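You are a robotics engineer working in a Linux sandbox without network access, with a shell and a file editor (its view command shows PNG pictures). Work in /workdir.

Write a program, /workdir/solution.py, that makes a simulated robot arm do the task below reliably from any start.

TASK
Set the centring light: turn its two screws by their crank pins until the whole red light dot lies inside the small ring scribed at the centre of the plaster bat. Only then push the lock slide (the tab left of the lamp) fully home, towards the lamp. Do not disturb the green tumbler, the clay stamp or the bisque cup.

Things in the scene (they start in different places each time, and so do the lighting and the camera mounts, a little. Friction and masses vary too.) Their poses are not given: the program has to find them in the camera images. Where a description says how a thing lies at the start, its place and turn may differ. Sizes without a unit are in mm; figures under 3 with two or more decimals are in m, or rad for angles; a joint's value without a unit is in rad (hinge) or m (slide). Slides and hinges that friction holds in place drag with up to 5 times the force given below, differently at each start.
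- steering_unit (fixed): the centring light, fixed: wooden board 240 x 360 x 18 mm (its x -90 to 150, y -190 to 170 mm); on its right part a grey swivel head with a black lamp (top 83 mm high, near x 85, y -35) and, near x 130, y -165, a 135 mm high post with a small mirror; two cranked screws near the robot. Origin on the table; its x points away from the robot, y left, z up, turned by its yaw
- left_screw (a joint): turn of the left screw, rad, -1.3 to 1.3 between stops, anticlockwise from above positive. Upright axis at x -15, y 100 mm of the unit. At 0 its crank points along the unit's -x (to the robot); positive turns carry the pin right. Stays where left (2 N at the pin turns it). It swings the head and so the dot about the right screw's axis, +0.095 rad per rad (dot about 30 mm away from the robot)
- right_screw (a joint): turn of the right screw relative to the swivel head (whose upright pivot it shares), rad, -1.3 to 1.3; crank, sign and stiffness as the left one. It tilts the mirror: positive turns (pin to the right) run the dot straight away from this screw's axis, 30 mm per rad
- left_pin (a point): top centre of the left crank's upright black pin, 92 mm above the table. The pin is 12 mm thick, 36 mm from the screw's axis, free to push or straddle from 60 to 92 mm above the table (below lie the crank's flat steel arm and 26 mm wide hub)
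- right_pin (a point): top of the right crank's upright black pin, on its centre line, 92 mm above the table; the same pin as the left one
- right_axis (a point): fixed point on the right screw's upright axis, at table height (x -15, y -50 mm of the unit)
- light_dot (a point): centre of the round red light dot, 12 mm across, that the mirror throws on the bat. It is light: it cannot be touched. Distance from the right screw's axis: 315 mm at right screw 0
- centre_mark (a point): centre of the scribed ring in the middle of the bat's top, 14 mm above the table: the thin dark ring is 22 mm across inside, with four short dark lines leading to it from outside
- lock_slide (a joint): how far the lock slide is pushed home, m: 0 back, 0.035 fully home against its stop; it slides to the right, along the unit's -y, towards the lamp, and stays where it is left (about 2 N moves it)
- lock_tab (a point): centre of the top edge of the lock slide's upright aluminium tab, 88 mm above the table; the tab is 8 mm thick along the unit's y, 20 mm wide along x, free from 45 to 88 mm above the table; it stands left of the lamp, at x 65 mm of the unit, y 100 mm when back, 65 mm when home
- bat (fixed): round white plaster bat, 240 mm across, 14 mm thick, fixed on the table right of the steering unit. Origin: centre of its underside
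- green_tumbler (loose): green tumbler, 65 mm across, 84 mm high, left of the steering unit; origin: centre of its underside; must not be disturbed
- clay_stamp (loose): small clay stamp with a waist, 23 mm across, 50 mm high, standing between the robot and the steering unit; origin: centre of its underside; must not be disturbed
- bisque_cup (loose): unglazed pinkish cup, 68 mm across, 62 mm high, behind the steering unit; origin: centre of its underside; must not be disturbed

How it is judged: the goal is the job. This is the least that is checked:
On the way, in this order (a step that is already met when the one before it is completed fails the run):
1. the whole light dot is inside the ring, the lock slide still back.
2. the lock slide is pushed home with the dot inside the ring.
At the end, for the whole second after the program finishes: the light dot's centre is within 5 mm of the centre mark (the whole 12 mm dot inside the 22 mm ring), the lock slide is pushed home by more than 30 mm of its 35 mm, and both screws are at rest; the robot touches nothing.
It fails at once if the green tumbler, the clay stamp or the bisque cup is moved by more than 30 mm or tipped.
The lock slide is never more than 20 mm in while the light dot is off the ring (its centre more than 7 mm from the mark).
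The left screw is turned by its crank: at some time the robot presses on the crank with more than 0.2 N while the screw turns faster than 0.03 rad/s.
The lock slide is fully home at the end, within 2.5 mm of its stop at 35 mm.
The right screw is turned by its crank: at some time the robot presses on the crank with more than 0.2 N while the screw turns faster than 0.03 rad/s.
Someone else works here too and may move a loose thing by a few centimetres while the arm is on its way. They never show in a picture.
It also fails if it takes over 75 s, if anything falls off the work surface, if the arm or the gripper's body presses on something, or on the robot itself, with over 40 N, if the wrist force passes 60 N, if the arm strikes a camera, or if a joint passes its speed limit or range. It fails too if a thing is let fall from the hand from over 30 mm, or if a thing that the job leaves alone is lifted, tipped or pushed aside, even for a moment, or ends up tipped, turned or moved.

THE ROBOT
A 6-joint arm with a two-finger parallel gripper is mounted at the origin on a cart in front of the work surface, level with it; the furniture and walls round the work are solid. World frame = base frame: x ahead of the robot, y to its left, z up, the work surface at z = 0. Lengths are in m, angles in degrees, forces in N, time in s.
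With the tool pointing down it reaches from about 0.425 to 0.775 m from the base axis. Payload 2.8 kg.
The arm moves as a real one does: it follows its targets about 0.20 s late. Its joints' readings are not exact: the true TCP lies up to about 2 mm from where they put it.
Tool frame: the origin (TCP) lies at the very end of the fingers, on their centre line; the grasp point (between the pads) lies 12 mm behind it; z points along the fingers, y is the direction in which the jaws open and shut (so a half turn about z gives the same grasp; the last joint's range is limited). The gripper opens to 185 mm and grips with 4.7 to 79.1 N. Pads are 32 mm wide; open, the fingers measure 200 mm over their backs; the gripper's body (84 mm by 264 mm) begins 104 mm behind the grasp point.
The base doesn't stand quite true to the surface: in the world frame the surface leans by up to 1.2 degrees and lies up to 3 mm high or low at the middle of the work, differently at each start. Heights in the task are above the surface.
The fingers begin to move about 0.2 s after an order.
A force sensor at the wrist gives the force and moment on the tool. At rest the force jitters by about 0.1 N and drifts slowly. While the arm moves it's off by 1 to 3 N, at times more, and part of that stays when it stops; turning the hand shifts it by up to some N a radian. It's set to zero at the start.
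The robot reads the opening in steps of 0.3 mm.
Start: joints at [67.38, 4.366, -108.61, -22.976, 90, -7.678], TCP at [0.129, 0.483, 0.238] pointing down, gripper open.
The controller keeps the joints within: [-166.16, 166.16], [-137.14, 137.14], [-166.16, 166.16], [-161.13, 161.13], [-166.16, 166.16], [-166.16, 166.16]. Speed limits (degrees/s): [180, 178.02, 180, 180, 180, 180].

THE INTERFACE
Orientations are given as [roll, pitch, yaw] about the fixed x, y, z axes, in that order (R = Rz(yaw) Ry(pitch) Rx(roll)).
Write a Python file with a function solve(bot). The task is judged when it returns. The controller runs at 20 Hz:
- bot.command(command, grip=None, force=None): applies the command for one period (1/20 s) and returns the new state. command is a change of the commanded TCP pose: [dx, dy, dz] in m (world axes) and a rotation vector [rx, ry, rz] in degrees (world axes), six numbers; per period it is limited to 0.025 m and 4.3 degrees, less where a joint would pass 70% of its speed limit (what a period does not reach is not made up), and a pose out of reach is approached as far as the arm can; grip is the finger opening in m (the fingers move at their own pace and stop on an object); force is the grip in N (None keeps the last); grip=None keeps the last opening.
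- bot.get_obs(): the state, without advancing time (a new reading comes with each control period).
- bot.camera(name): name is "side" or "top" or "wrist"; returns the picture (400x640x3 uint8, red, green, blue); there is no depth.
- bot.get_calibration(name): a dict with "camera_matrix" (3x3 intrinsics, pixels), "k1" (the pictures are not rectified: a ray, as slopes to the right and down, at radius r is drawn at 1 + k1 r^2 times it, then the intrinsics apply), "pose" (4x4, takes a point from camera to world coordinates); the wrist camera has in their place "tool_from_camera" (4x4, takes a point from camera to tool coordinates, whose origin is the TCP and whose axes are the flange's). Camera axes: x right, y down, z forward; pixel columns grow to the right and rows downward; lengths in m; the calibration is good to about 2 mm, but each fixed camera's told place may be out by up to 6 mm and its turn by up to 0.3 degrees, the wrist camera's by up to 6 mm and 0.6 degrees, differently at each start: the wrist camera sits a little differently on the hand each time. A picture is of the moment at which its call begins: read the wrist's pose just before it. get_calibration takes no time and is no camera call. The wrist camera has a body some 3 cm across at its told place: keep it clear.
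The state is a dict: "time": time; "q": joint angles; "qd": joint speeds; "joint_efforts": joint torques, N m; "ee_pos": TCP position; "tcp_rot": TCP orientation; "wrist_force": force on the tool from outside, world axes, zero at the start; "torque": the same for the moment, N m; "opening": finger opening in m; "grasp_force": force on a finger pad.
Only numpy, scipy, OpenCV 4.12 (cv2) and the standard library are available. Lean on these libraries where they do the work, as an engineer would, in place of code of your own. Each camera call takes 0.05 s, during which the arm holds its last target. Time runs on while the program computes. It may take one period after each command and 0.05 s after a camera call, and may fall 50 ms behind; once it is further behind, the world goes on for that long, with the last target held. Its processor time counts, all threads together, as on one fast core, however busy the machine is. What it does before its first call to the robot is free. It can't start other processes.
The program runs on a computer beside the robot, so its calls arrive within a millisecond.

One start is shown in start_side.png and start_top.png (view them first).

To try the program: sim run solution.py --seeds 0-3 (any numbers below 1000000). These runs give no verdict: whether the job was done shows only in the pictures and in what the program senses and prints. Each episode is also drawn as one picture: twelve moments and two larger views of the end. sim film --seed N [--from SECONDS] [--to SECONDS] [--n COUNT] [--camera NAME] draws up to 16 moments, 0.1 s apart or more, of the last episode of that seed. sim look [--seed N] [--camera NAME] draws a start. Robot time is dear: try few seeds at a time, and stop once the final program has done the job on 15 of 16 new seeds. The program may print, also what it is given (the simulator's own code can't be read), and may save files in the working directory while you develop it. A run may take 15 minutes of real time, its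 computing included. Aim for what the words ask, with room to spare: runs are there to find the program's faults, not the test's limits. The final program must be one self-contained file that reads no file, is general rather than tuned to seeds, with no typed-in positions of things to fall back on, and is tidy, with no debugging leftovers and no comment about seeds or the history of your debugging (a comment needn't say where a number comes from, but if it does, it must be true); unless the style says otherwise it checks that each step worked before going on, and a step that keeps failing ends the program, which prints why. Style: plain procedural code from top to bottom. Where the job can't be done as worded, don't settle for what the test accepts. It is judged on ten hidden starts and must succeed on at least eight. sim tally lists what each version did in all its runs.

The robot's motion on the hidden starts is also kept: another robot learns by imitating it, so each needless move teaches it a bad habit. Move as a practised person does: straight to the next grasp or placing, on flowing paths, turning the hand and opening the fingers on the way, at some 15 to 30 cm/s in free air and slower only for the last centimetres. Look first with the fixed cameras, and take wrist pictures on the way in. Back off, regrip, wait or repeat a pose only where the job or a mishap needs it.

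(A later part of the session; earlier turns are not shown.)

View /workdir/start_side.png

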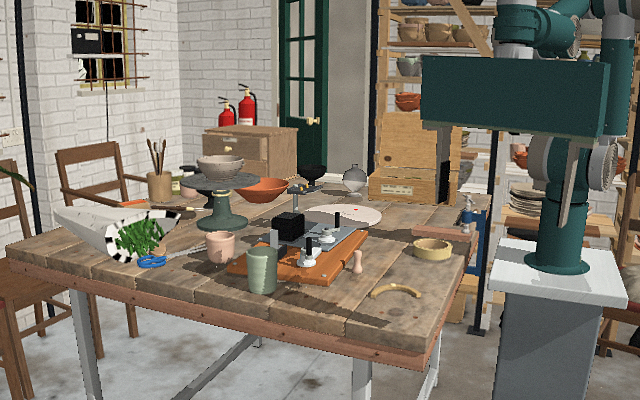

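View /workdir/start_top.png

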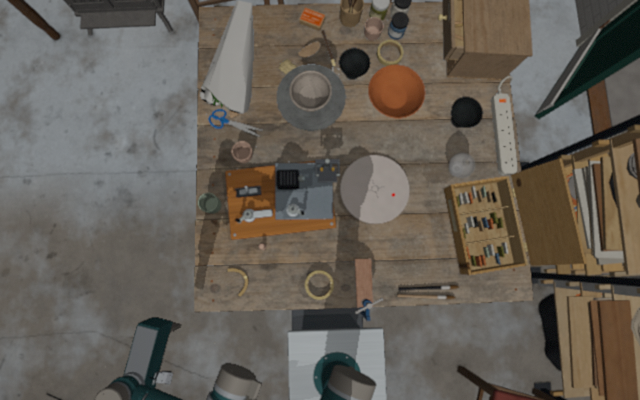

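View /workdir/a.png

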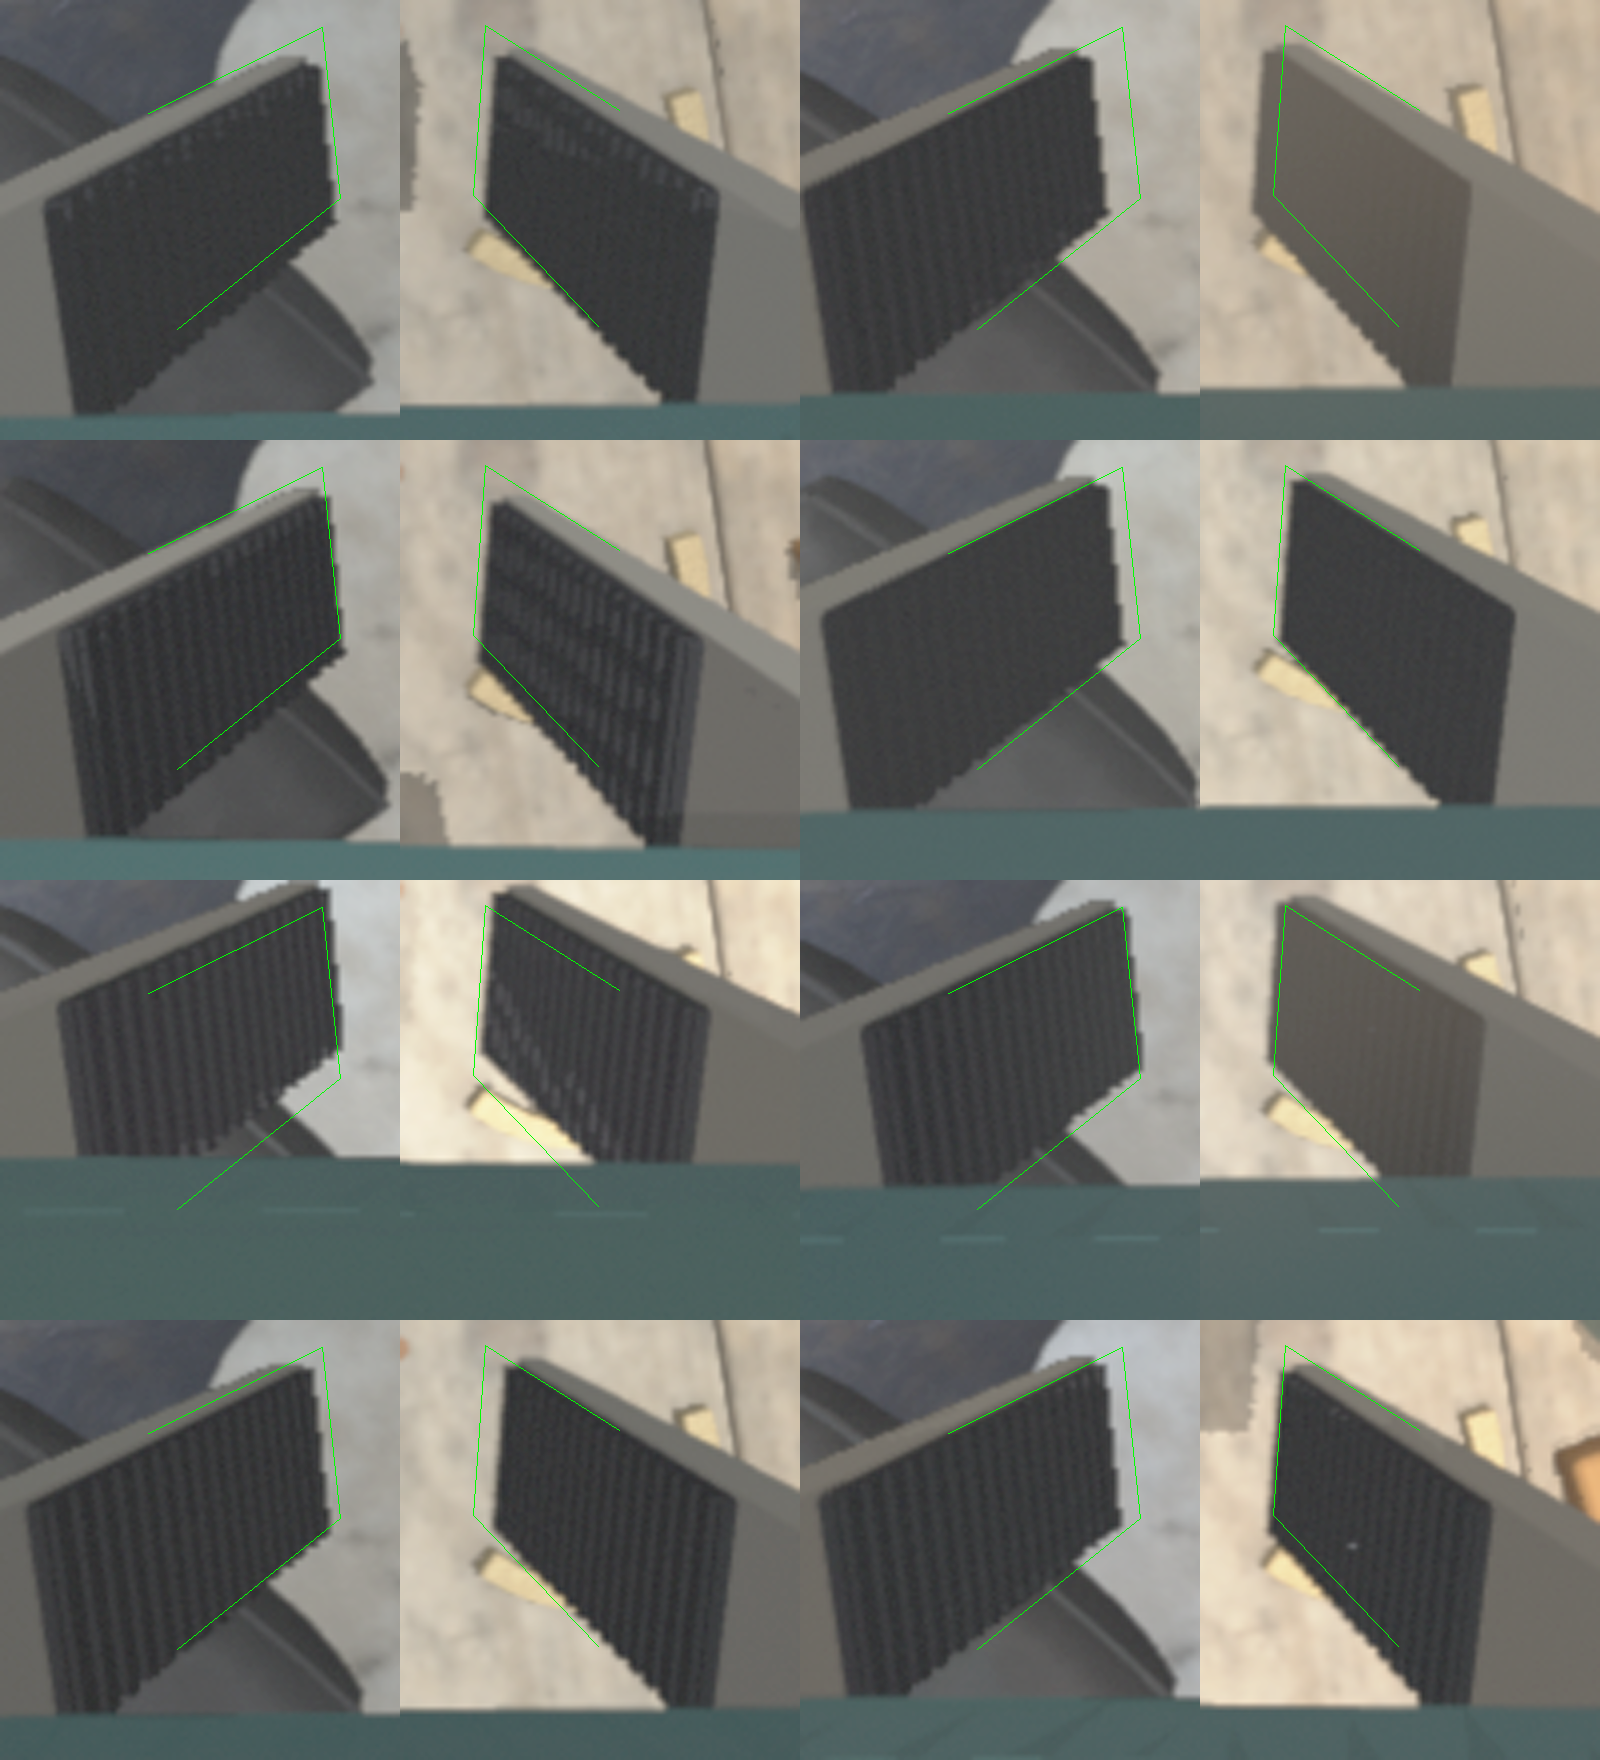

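```bash
cd /workdir; cat > solution.py <<'E'
"""Centre the light dot with the two cranks, then push the lock slide home.

The top camera finds the unit, the cranks, the ring and the dot. The wrist camera, checked
against the finger pads, corrects the unit's pose on the way in. Each pin is pinched and carried
round its screw while the top camera watches the dot; the slide's stop is found by touch.
Lengths are in m, angles in rad, forces in N, times in s.
"""
import cv2
import numpy as np
from scipy.optimize import least_squares
from scipy.spatial.transform import Rotation

# The steering unit, in its own frame.
BOARD_X, BOARD_Y, BOARD_TOP = (-0.090, 0.150), (-0.190, 0.170), 0.018
AXIS = {"left": np.array([-0.015, 0.100]), "right": np.array([-0.015, -0.050])}
CRANK_RADIUS, PIN_WIDTH, SCREW_RANGE = 0.036, 0.012, 1.3
HEAD_PER_LEFT, DOT_PER_RIGHT = 0.095, 0.030
TAB_X, TAB_BACK, TAB_HOME, TAB_THICKNESS = 0.065, 0.100, 0.065, 0.008
BAT_RADIUS, BAT_TOP, RING_RADIUS = 0.120, 0.014, 0.012

# The hand and its motion.
PERIOD, LAG = 0.05, 0.2
MAX_STEP, MAX_TURN = 0.024, np.radians(4.2)
SPEED, TURN_RATE = 0.20, np.radians(50)          # means over a move
WORK_HEIGHT, CLEAR_HEIGHT = 0.075, 0.118         # of the fingertips above the table
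OPENING, PINCH_FORCE, PUSH_GRIP_FORCE = 0.032, 12.0, 15.0
PAD_HALF_WIDTH = 0.0155
BUMP_FORCE, ABORT_FORCE = 12.0, 40.0

SCREW_TOLERANCE, DOT_TOLERANCE = 0.0015, 0.003   # dot to mark: per screw, and in all
TRIES = 3


class StepFailed(Exception):
    """A step of the job could not be done; the message says why."""


# ---------------------------------------------------------------- geometry and pictures

def make_pose(position, rotation):
    pose = np.eye(4)
    pose[:3, :3], pose[:3, 3] = rotation.as_matrix(), position
    return pose


def transform(pose, points):
    return np.asarray(points) @ pose[:3, :3].T + pose[:3, 3]


def yaw_of(pose):
    return np.arctan2(pose[1, 0], pose[0, 0])


def tool_pose(obs):
    return make_pose(obs["ee_pos"], Rotation.from_euler("xyz", obs["tcp_rot"], degrees=True))


def project(camera, points):
    """Pixels of points that are given in the frame in which camera["pose"] is given."""
    local = (np.asarray(points) - camera["pose"][:3, 3]) @ camera["pose"][:3, :3]
    slopes = local[..., :2] / local[..., 2:]
    slopes = slopes * (1 + camera["k1"] * (slopes ** 2).sum(-1, keepdims=True))
    return slopes * np.diag(camera["camera_matrix"])[:2] + camera["camera_matrix"][:2, 2]


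def sample(image, pixels):
    return cv2.remap(image, pixels.astype(np.float32), None, cv2.INTER_LINEAR,
                     borderMode=cv2.BORDER_REPLICATE)


def level_grid(centre, half_size, step, height):
    """A square of points at one height, indexed [x, y], and its offsets along either side."""
    offsets = np.arange(-round(half_size / step), round(half_size / step) + 1) * step
    x, y = np.meshgrid(centre[0] + offsets, centre[1] + offsets, indexing="ij")
    return np.dstack([x, y, np.full_like(x, height)]), offsets


def peak_of(scores):
    return np.unravel_index(scores.argmax(), scores.shape)


def orangeness(picture):
    """High on the board, low on the table, and much the same in shadow."""
    red, _, blue = cv2.split(picture.astype(np.float32))
    return (red - blue) / (red + blue + 10)


def log_brightness(picture):
    return np.log(cv2.cvtColor(picture, cv2.COLOR_RGB2GRAY).astype(np.float32) + 10)


def find_edges(image, camera, points, tangents, reach):
    """Look across a model outline for the steepest fall of the image, from left to right of it.

    Returns the pixels found, the directions searched and the falls per pixel.
    """
    pixels = project(camera, points)
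    along = project(camera, points + 0.001 * tangents) - pixels
    normals = np.c_[-along[:, 1], along[:, 0]] / np.linalg.norm(along, axis=1, keepdims=True)
    offsets = np.arange(-reach, reach + 0.1, 0.25)
    profiles = sample(image, pixels[:, None] + offsets[:, None] * normals[:, None])
    falls = -4 * np.gradient(cv2.blur(profiles, (7, 1)), axis=1)
    return pixels + offsets[falls.argmax(1), None] * normals, normals, falls.max(1)


# ---------------------------------------------------------------- finding things

def calibrate_wrist(picture, calibration, opening):
    """The wrist camera in the tool frame, shifted until the pads are where it sees them."""
    told = dict(calibration, pose=calibration["tool_from_camera"])
    points, tangents = [], []
    for side in (-1, 1):
        for x in np.linspace(-0.007, 0.007, 8):
            points.append([x, side * opening / 2, 0])
            tangents.append([side, 0, 0])
        for z in np.linspace(-0.016, -0.004, 8):
            points.append([-PAD_HALF_WIDTH, side * opening / 2, z])
            tangents.append([0, 0, side])
    points, tangents = np.array(points), np.array(tangents, float)
    image, shift = -log_brightness(picture), np.zeros(3)
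    for reach in (14, 6, 3):
        found, normals, _ = find_edges(image, told, points - shift, tangents, reach)
        fit = least_squares(lambda s: ((project(told, points - s) - found) * normals).sum(1),
                            shift, loss="soft_l1", x_scale=0.001)
        shift = fit.x
    if np.median(abs(fit.fun)) > 1.5 or np.linalg.norm(shift) > 0.014:
        print("The pads are unclear in the wrist picture: using the camera's told place.")
        return told
    return dict(told, pose=make_pose(shift, Rotation.identity()) @ told["pose"])


def search_board(picture, top):
    """Rough pose of the unit: the best match of the board's bare wood within the arm's reach."""
    step = 0.005
    grid, _ = level_grid((0.55, 0.05), 0.55, step, BOARD_TOP)
    wood = np.clip((sample(orangeness(picture), project(top, grid)) - 0.28) / 0.15, 0, 1)
    patch, offsets = level_grid((0, 0), 0.26, step, 0)
    half = len(offsets) // 2
    best_score, best_pose = 0.3, None
    for yaw in np.radians(np.arange(-30, 31, 2)):
        turn = Rotation.from_euler("z", yaw)
        x, y, _ = np.moveaxis(patch @ turn.as_matrix(), -1, 0)
        outside = np.maximum.reduce([BOARD_X[0] - x, x - BOARD_X[1], BOARD_Y[0] - y, y - BOARD_Y[1]])
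        bare = (outside < 0) & ((y > 0.03) | (x < -0.07))
        border = (outside > 0) & (outside < 0.02)
        template = (bare / bare.sum() - border / border.sum()).astype(np.float32)
        scores = cv2.matchTemplate(wood, template, cv2.TM_CCORR)
        i, j = peak_of(scores)
        if scores[i, j] > best_score:
            best_score, best_pose = scores[i, j], make_pose([*grid[i + half, j + half, :2], 0], turn)
    if best_pose is None:
        raise StepFailed("the steering unit is not in the top picture")
    return best_pose


def board_outline(eye):
    """Points and tangents along the bare stretches of the board's outline, seen from eye."""
    (near, far), (right, left) = BOARD_X, BOARD_Y
    stretches = [((near, left), (near, right), eye[0] < near), ((near, right), (-0.065, right), eye[1] < right),
                 ((far, 0.02), (far, left), eye[0] > far), ((far, left), (near, left), eye[1] > left)]
    points, tangents = [], []
    for start, end, flank_shows in stretches:
        span = np.subtract(end, start)
        length = np.linalg.norm(span)
        for distance in np.arange(0.008, length - 0.004, 0.008):
            points.append([*(start + span * distance / length), 0 if flank_shows else BOARD_TOP])
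            tangents.append([*(span / length), 0])
    return np.array(points), np.array(tangents)


def fit_board(views, unit, reaches, height_spread, lean_spread):
    """Refine the unit's pose on the board's outline in views, (orangeness, camera) pairs.

    Returns the pose and the number of outline points that agree with it.
    """
    def moved(change):
        return unit @ make_pose(change[:3], Rotation.from_rotvec(change[3:]))

    def misfit(change):
        pose = moved(change)
        gaps = [((project(camera, transform(pose, points)) - found) * normals).sum(1)
                for camera, points, found, normals in edges]
        return np.concatenate(gaps + [change / spreads])

    spreads = np.array([0.02, 0.02, height_spread, lean_spread, lean_spread, 0.1])
    change = np.zeros(6)
    for reach in reaches:
        pose, edges = moved(change), []
        for image, camera in views:
            points, tangents = board_outline(transform(np.linalg.inv(pose), camera["pose"][:3, 3]))
            found, normals, falls = find_edges(image, camera, transform(pose, points),
                                               tangents @ pose[:3, :3].T, reach)
            framed = ((found > 3) & (found < np.array(image.shape[::-1]) - 4)).all(1)
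            on_wood = sample(image, (found - 2.5 * normals)[None])[0] > 0.3
            good = framed & on_wood & (falls > 0.025)
            edges.append((camera, points[good], found[good], normals[good]))
        fit = least_squares(misfit, change, loss="cauchy", x_scale=spreads, max_nfev=12, ftol=1e-3)
        change = fit.x
    return moved(change), int((abs(fit.fun[:-6]) < 1.2).sum())


def find_crank(picture, top, name):
    """Angle of a crank in the unit's frame: where a bright arm leads to a black pin."""
    angles = np.arange(-SCREW_RANGE - 0.15, SCREW_RANGE + 0.15, 0.01)
    outward = -np.c_[np.cos(angles), np.sin(angles)]
    image = log_brightness(picture)

    def brightness(radius, height):
        points = np.c_[AXIS[name] + radius * outward, np.full(len(angles), height)]
        return sample(image, project(top, points)[None])[0]

    pin = np.mean([brightness(CRANK_RADIUS, height) for height in (0.078, 0.085, 0.092)], axis=0)
    arm = np.mean([brightness(radius, 0.058) for radius in (0.018, 0.022)], axis=0)
    contrast = arm - pin
    if contrast.max() < 0.5:
        raise StepFailed(f"the {name} crank's pin is not in the top picture")
    return angles[contrast.argmax()]


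def find_mark(picture, top):
    """The ring's centre in the unit's frame: first the white bat, then the ring in its middle."""
    grid, _ = level_grid((0.05, -0.36), 0.24, 0.002, BAT_TOP)
    whiteness = np.log(sample(picture.min(2).astype(np.float32), project(top, grid)) + 10)
    patch, offsets = level_grid((0, 0), BAT_RADIUS + 0.012, 0.002, 0)
    beyond = np.linalg.norm(patch, axis=2) - BAT_RADIUS
    template = (-np.sign(beyond) * (abs(beyond) < 0.01)).astype(np.float32)
    i, j = peak_of(cv2.matchTemplate(whiteness, template - template.mean(), cv2.TM_CCORR))
    middle = grid[i + len(offsets) // 2, j + len(offsets) // 2]

    grid, _ = level_grid(middle, 0.024, 0.00025, BAT_TOP)
    darkness = -sample(np.log(picture[..., 0].astype(np.float32) + 10), project(top, grid))
    patch, offsets = level_grid((0, 0), 0.018, 0.00025, 0)
    template = np.exp(-0.5 * ((np.linalg.norm(patch, axis=2) - RING_RADIUS) / 0.0025) ** 2)
    scores = cv2.matchTemplate(darkness, template.astype(np.float32), cv2.TM_CCOEFF_NORMED)
    i, j = peak_of(scores)
    if scores[i, j] < 0.3:
        print("The ring is unclear in the top picture: using the middle of the bat.")
        return middle[:2]
    return grid[i + len(offsets) // 2, j + len(offsets) // 2, :2]


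def find_dot(picture, top, mark):
    """The red dot's centre in the unit's frame."""
    grid, _ = level_grid(mark, BAT_RADIUS, 0.001, BAT_TOP)
    red, green, blue = cv2.split(sample(picture, project(top, grid)).astype(np.float32))
    redness = red - (green + blue) / 2
    redness -= np.median(redness[::4, ::4])
    redness[np.linalg.norm(grid[..., :2] - mark, axis=2) > BAT_RADIUS - 0.004] = 0
    peak = peak_of(redness)
    if redness[peak] < 35:
        raise StepFailed("the light dot is not to be seen on the bat")
    weights = np.clip(redness - 0.3 * redness[peak], 0, None)
    weights[np.linalg.norm(grid - grid[peak], axis=2) > 0.014] = 0
    return np.tensordot(weights, grid[..., :2]) / weights.sum()


def turns_needed(dot, mark):
    """For each screw: the turn that is still to make, and how far that moves the dot."""
    to_dot, to_mark = complex(*(dot - AXIS["right"])), complex(*(mark - AXIS["right"]))
    swing, run = np.angle(to_mark / to_dot), abs(to_mark) - abs(to_dot)
    return {"left": (swing / HEAD_PER_LEFT, abs(swing * to_mark)), "right": (run / DOT_PER_RIGHT, abs(run))}


# ---------------------------------------------------------------- moving the hand
# The hand always points down. Its place is [x, y, z, yaw] of a point one crank radius ahead of
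# the fingertips: with that point on a screw's axis, a change of yaw alone turns the crank.
# Planned moves may overlap in time; their sum is a path with rounded corners.

def place_of(obs):
    pose = tool_pose(obs)
    return np.r_[transform(pose, [CRANK_RADIUS, 0, 0]), yaw_of(pose)]


def fingertips_of(place):
    return place[:3] - CRANK_RADIUS * np.array([np.cos(place[3]), np.sin(place[3]), 0])


def crank_place(unit, name, angle, height):
    return np.r_[transform(unit, [*AXIS[name], height]), yaw_of(unit) + angle]


def slide_place(unit, y, height):
    return np.r_[transform(unit, [TAB_X + CRANK_RADIUS, y, height]), yaw_of(unit)]


def now(bot):
    return bot.get_obs()["time"]


def plan(hand, goal, start, duration=None):
    """Add an eased move from the last planned goal to this one. Returns when it will end."""
    change = goal - hand["goal"]
    if duration is None:
        duration = max(0.2 + np.linalg.norm(change[:3]) / SPEED, abs(change[3]) / TURN_RATE, 0.35)
    hand["moves"].append((start, duration, change))
    hand["goal"] = goal
    return start + duration


def step(bot, hand, grip=None, force=None):
    """Run the planned moves for one period. Returns the new state."""
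    time, target = now(bot) + PERIOD, hand["goal"].copy()
    for start, duration, change in hand["moves"]:
        target -= change * (1 + np.cos(np.pi * np.clip((time - start) / duration, 0, 1))) / 2
    shift = fingertips_of(target) - fingertips_of(hand["sent"])
    share = 1 / max(1, np.linalg.norm(shift) / MAX_STEP, abs(target[3] - hand["sent"][3]) / MAX_TURN)
    target = hand["sent"] + share * (target - hand["sent"])
    shift = fingertips_of(target) - fingertips_of(hand["sent"])
    obs = bot.command([*shift, 0, 0, np.degrees(target[3] - hand["sent"][3])], grip=grip, force=force)
    hand["sent"] = target
    return obs


def halt(bot, hand):
    """Drop the planned moves and bring the target back to where the hand is."""
    hand["goal"], hand["moves"] = place_of(bot.get_obs()), []
    step(bot, hand)


def follow(bot, hand, until, limit=ABORT_FORCE):
    """Run the planned moves up to a time. Halts and returns False if the force passes limit."""
    while now(bot) < until - PERIOD / 2:
        if np.linalg.norm(step(bot, hand)["wrist_force"]) > limit:
            halt(bot, hand)
            return False
    return True


def rise(bot, hand, unit, start):
    """Plan to lift the fingertips clear of the pins and the tab. Returns when to move on."""
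    goal = hand["goal"].copy()
    goal[2] += CLEAR_HEIGHT - transform(np.linalg.inv(unit), goal[:3])[2]
    return plan(hand, goal, start, 0.45) - 0.2


def descend(bot, hand, arrival, what):
    """Lower the open fingers round a pin or the tab, beginning as the travel there ends."""
    goal = hand["goal"] - [0, 0, CLEAR_HEIGHT - WORK_HEIGHT, 0]
    end = plan(hand, goal, max(arrival - 0.2, now(bot)), 0.6)
    if not follow(bot, hand, end - 0.1, BUMP_FORCE):
        raise StepFailed(f"the hand bumped into something on its way to {what}")


# ---------------------------------------------------------------- the steps of the job

def approach_unit(bot, hand, wrist, unit, angle):
    """Head for the left pin and correct the unit's pose from wrist pictures taken on the way.

    Returns the corrected pose and the time of arrival above the pin.
    """
    arrival = plan(hand, crank_place(unit, "left", angle, CLEAR_HEIGHT), now(bot))
    step(bot, hand, grip=OPENING)
    views = []
    for lead in (0.85, 0.55, 0.0):
        if not follow(bot, hand, arrival - lead, BUMP_FORCE):
            raise StepFailed("the hand bumped into something on its way to the unit")
        camera = dict(wrist, pose=tool_pose(bot.get_obs()) @ wrist["pose"])
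        views.append((orangeness(bot.camera("wrist")), camera))
        if len(views) < 2:
            continue
        seen, support = fit_board(views, unit, (22, 8, 3), 0.006, 0.012)
        if support >= 50 and np.linalg.norm(seen[:3, 3] - unit[:3, 3]) < 0.03:
            corrected = plan(hand, crank_place(seen, "left", angle, CLEAR_HEIGHT), now(bot), 0.45)
            return seen, max(arrival, corrected)
    raise StepFailed("the board's outline is not clear in the wrist pictures")


def pinch_pin(bot, hand, name):
    """Close the fingers and check that they have stopped on the pin."""
    step(bot, hand, grip=0.0, force=PINCH_FORCE)
    deadline = now(bot) + 1.5
    while now(bot) < deadline:
        obs = step(bot, hand)
        if obs["grasp_force"] > PINCH_FORCE / 2 and abs(obs["opening"] - PIN_WIDTH) < 0.003:
            return
    raise StepFailed(f"the fingers did not close on the {name} pin")


def turn_screw(bot, hand, unit, top, mark, name, turn):
    """Carry the pinched pin round until this screw's share of the dot's error is gone."""
    for _ in range(TRIES):
        goal = hand["goal"] + [0, 0, 0, turn]
        if abs(goal[3] - yaw_of(unit)) > SCREW_RANGE + 0.15:
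            raise StepFailed(f"the ring lies beyond the {name} screw's range")
        end = plan(hand, goal, now(bot))
        free = True
        if abs(turn) > 0.5:
            # Look once before the end of the sweep and blend the correction into it.
            free = follow(bot, hand, end - 0.4)
            goal = hand["goal"].copy()
            goal[3] = place_of(bot.get_obs())[3]
            goal[3] += turns_needed(find_dot(bot.camera("top"), top, mark), mark)[name][0]
            end = max(end, plan(hand, goal, now(bot))) if free else end
        if not (free and follow(bot, hand, end + LAG)):
            raise StepFailed(f"the {name} screw is jammed")
        turn, error = turns_needed(find_dot(bot.camera("top"), top, mark), mark)[name]
        if error < SCREW_TOLERANCE:
            return
    raise StepFailed(f"the dot does not follow the {name} screw: it is {error * 1000:.1f} mm out")


def release_pin(bot, hand, unit):
    """Let go and start lifting. Returns when the hand may move on sideways."""
    step(bot, hand, grip=OPENING, force=PUSH_GRIP_FORCE)
    return rise(bot, hand, unit, now(bot) + 0.1)


def push_slide(bot, hand, unit):
    """With the fingers astride the tab, push it with the left pad until it meets its stop."""
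    home = TAB_HOME + TAB_THICKNESS / 2 - OPENING / 2
    end = plan(hand, slide_place(unit, home + 0.004, WORK_HEIGHT), now(bot), 0.9)
    end = plan(hand, slide_place(unit, home - 0.004, WORK_HEIGHT), end - 0.3, 1.3)
    follow(bot, hand, end + 0.3)


def do_job(bot):
    picture, top = bot.camera("top"), bot.get_calibration("top")
    wrist = calibrate_wrist(bot.camera("wrist"), bot.get_calibration("wrist"), bot.get_obs()["opening"])
    unit, support = fit_board([(orangeness(picture), top)], search_board(picture, top), (4, 2), 1e-4, 1e-4)
    if support < 40:
        raise StepFailed("the board's outline is not clear in the top picture")
    # From here on the top camera measures in the unit's frame, where its mounting error cancels.
    top = dict(top, pose=np.linalg.inv(unit) @ top["pose"])
    crank = {name: find_crank(picture, top, name) for name in AXIS}
    mark = find_mark(picture, top)
    dot = find_dot(picture, top, mark)

    start = place_of(bot.get_obs())
    hand = {"sent": start, "goal": start, "moves": []}
    unit, arrival = approach_unit(bot, hand, wrist, unit, crank["left"])
    print(crank,mark,dot,turns_needed(dot,mark),unit)
    for name in ("left","right"):
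        descend(bot, hand, arrival, f"the {name} pin")
        pinch_pin(bot, hand, name)
        turn_screw(bot, hand, unit, top, mark, name, turns_needed(dot, mark)[name][0])
        turned = hand["goal"][3] - yaw_of(unit) - crank[name]
        crank[name] += turned
        clear = release_pin(bot, hand, unit)
        if name == "left":
            crank["right"] += HEAD_PER_LEFT * turned
            arrival = plan(hand, crank_place(unit, "right", crank["right"], CLEAR_HEIGHT), clear)
    arrival = plan(hand, slide_place(unit, TAB_BACK, CLEAR_HEIGHT), clear)
    follow(bot, hand, arrival - 0.4)
    print('dot err',(find_dot(bot.camera("top"), top, mark)-mark)*1000)
    descend(bot, hand, arrival, "the lock tab")
    push_slide(bot, hand, unit)
    plan(hand, slide_place(unit, TAB_HOME, WORK_HEIGHT), now(bot), 0.4)
    follow(bot, hand, rise(bot, hand, unit, now(bot) + 0.1) + 0.5)
    DBG.update(unit=unit,top=top,mark=mark,wrist=wrist,hand=hand)


def solve(bot):
    try:
        do_job(bot)
    except StepFailed as reason:
        print(f"Stopped: {reason}.")
E
cat > t1.py <<'E'
import pickle,glob,time
from solution import *
np.set_printoptions(precision=4,suppress=True)
Ds=[pickle.load(open(f,'rb')) for f in sorted(glob.glob('d/s_*.pkl'))]
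out=[]
for D in Ds:
    img,top=D['top']; t=time.time()
    w=calibrate_wrist(*D['wrist'],D['obs']['opening']); t1=time.time()
    u0=search_board(img,top); t2=time.time()
    u,s=fit_board([(orangeness(img),top)],u0,(4,2),1e-4,1e-4); t3=time.time()
    top=dict(top,pose=np.linalg.inv(u)@top['pose'])
    c={n:find_crank(img,top,n) for n in AXIS}; m=find_mark(img,top); d=find_dot(img,top,m); tn=turns_needed(d,m)
    z=complex(*(d-AXIS['right']))
    print(((w['pose']-D['wrist'][1]['tool_from_camera'])[:3,3]*1000).round(1),s,np.array([c['left'],c['right'],tn['left'][0],tn['right'][0]]),'chk %.3f %.3f'%(np.angle(z)-.095*c['left'],(abs(z)-.315)/.03-c['right']+.095*c['left']),np.diff([t,t1,t2,t3,time.time()]).round(2))
    X,Y=np.meshgrid(np.arange(.2,-.12,-.001),np.arange(.2,-.5,-.001),indexing='ij')
    o=cv2.resize(img[...,::-1],None,fx=5,fy=5,interpolation=cv2.INTER_CUBIC)
    def mk(p,col,r=2): cv2.circle(o,tuple(((project(top,p)+.5)*5-.5).round().astype(int).tolist()),r,col,-1)
    for p in board_outline(top['pose'][:3,3])[0]: mk(p,(0,255,0),1)
    for n in AXIS: mk([*(AXIS[n]-.036*np.array([np.cos(c[n]),np.sin(c[n])])),.092],(0,255,255)); mk([*AXIS[n],.06],(0,0,255))
    mk([*m,.014],(255,0,0));mk([*d,.014],(255,255,0));mk([.065,.1,.088],(0,0,255))
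    x,y=(project(top,[.03,-.15,0])*5).astype(int); out.append(o[y-230:y+230,x-490:x+490])
cv2.imwrite('a.png',np.vstack([np.hstack(out[i:i+2]) for i in range(0,8,2)]))
E
OMP_NUM_THREADS=1 python3 t1.py
```

View /workdir/a.png

```text
[-2.7  5.2  3.2] 87 [-1.1     0.65    2.0694 -1.4539] chk -1.443 0.003 [0.01 0.03 0.02 0.02]
The pads are unclear in the wrist picture: using the camera's told place.
[0. 0. 0.] 89 [-0.86    0.64    0.9966 -1.0785] chk -1.434 0.021 [0.01 0.02 0.01 0.02]
The pads are unclear in the wrist picture: using the camera's told place.
[0. 0. 0.] 88 [-1.01    0.87    1.6518 -1.4604] chk -1.435 -0.030 [0.01 0.02 0.01 0.03]
The pads are unclear in the wrist picture: using the camera's told place.
[0. 0. 0.] 86 [-1.13    0.95    1.1014 -1.4927] chk -1.444 0.055 [0.01 0.02 0.01 0.02]
The pads are unclear in the wrist picture: using the camera's told place.
[0. 0. 0.] 87 [-0.89    0.69    0.7975 -1.0892] chk -1.447 -0.102 [0.01 0.02 0.01 0.03]
[-3.8  6.5  4.6] 87 [-0.84    1.01    1.3819 -1.3065] chk -1.438 0.015 [0.01 0.02 0.01 0.02]
The pads are unclear in the wrist picture: using the camera's told place.
[0. 0. 0.] 86 [-0.92    0.69    1.968  -1.0968] chk -1.428 -0.000 [0.01 0.02 0.01 0.02]
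[-2.8  7.3  6.3] 87 [-0.82    0.69    1.6118 -0.8617] chk -1.431 -0.033 [0.01 0.02 0.01 0.03]
[-4.4  2.1 12.7] 86 [-1.04    0.68    1.3281 -1.5541] chk -1.443 -0.049 [0.01 0.02 0.01 0.03]
[-6.7  6.4 -7.5] 89 [-1.04    0.87    1.8451 -1.8204] chk -1.434 0.054 [0.01 0.02 0.01 0.02]
[ 0.7 -1.  10.8] 89 [-0.75    0.6     0.7952 -1.6426] chk -1.431 0.054 [0.01 0.02 0.01 0.02]
The pads are unclear in the wrist picture: using the camera's told place.
[0. 0. 0.] 88 [-1.15    1.01    1.4667 -1.0333] chk -1.429 -0.038 [0.01 0.02 0.01 0.02]
```

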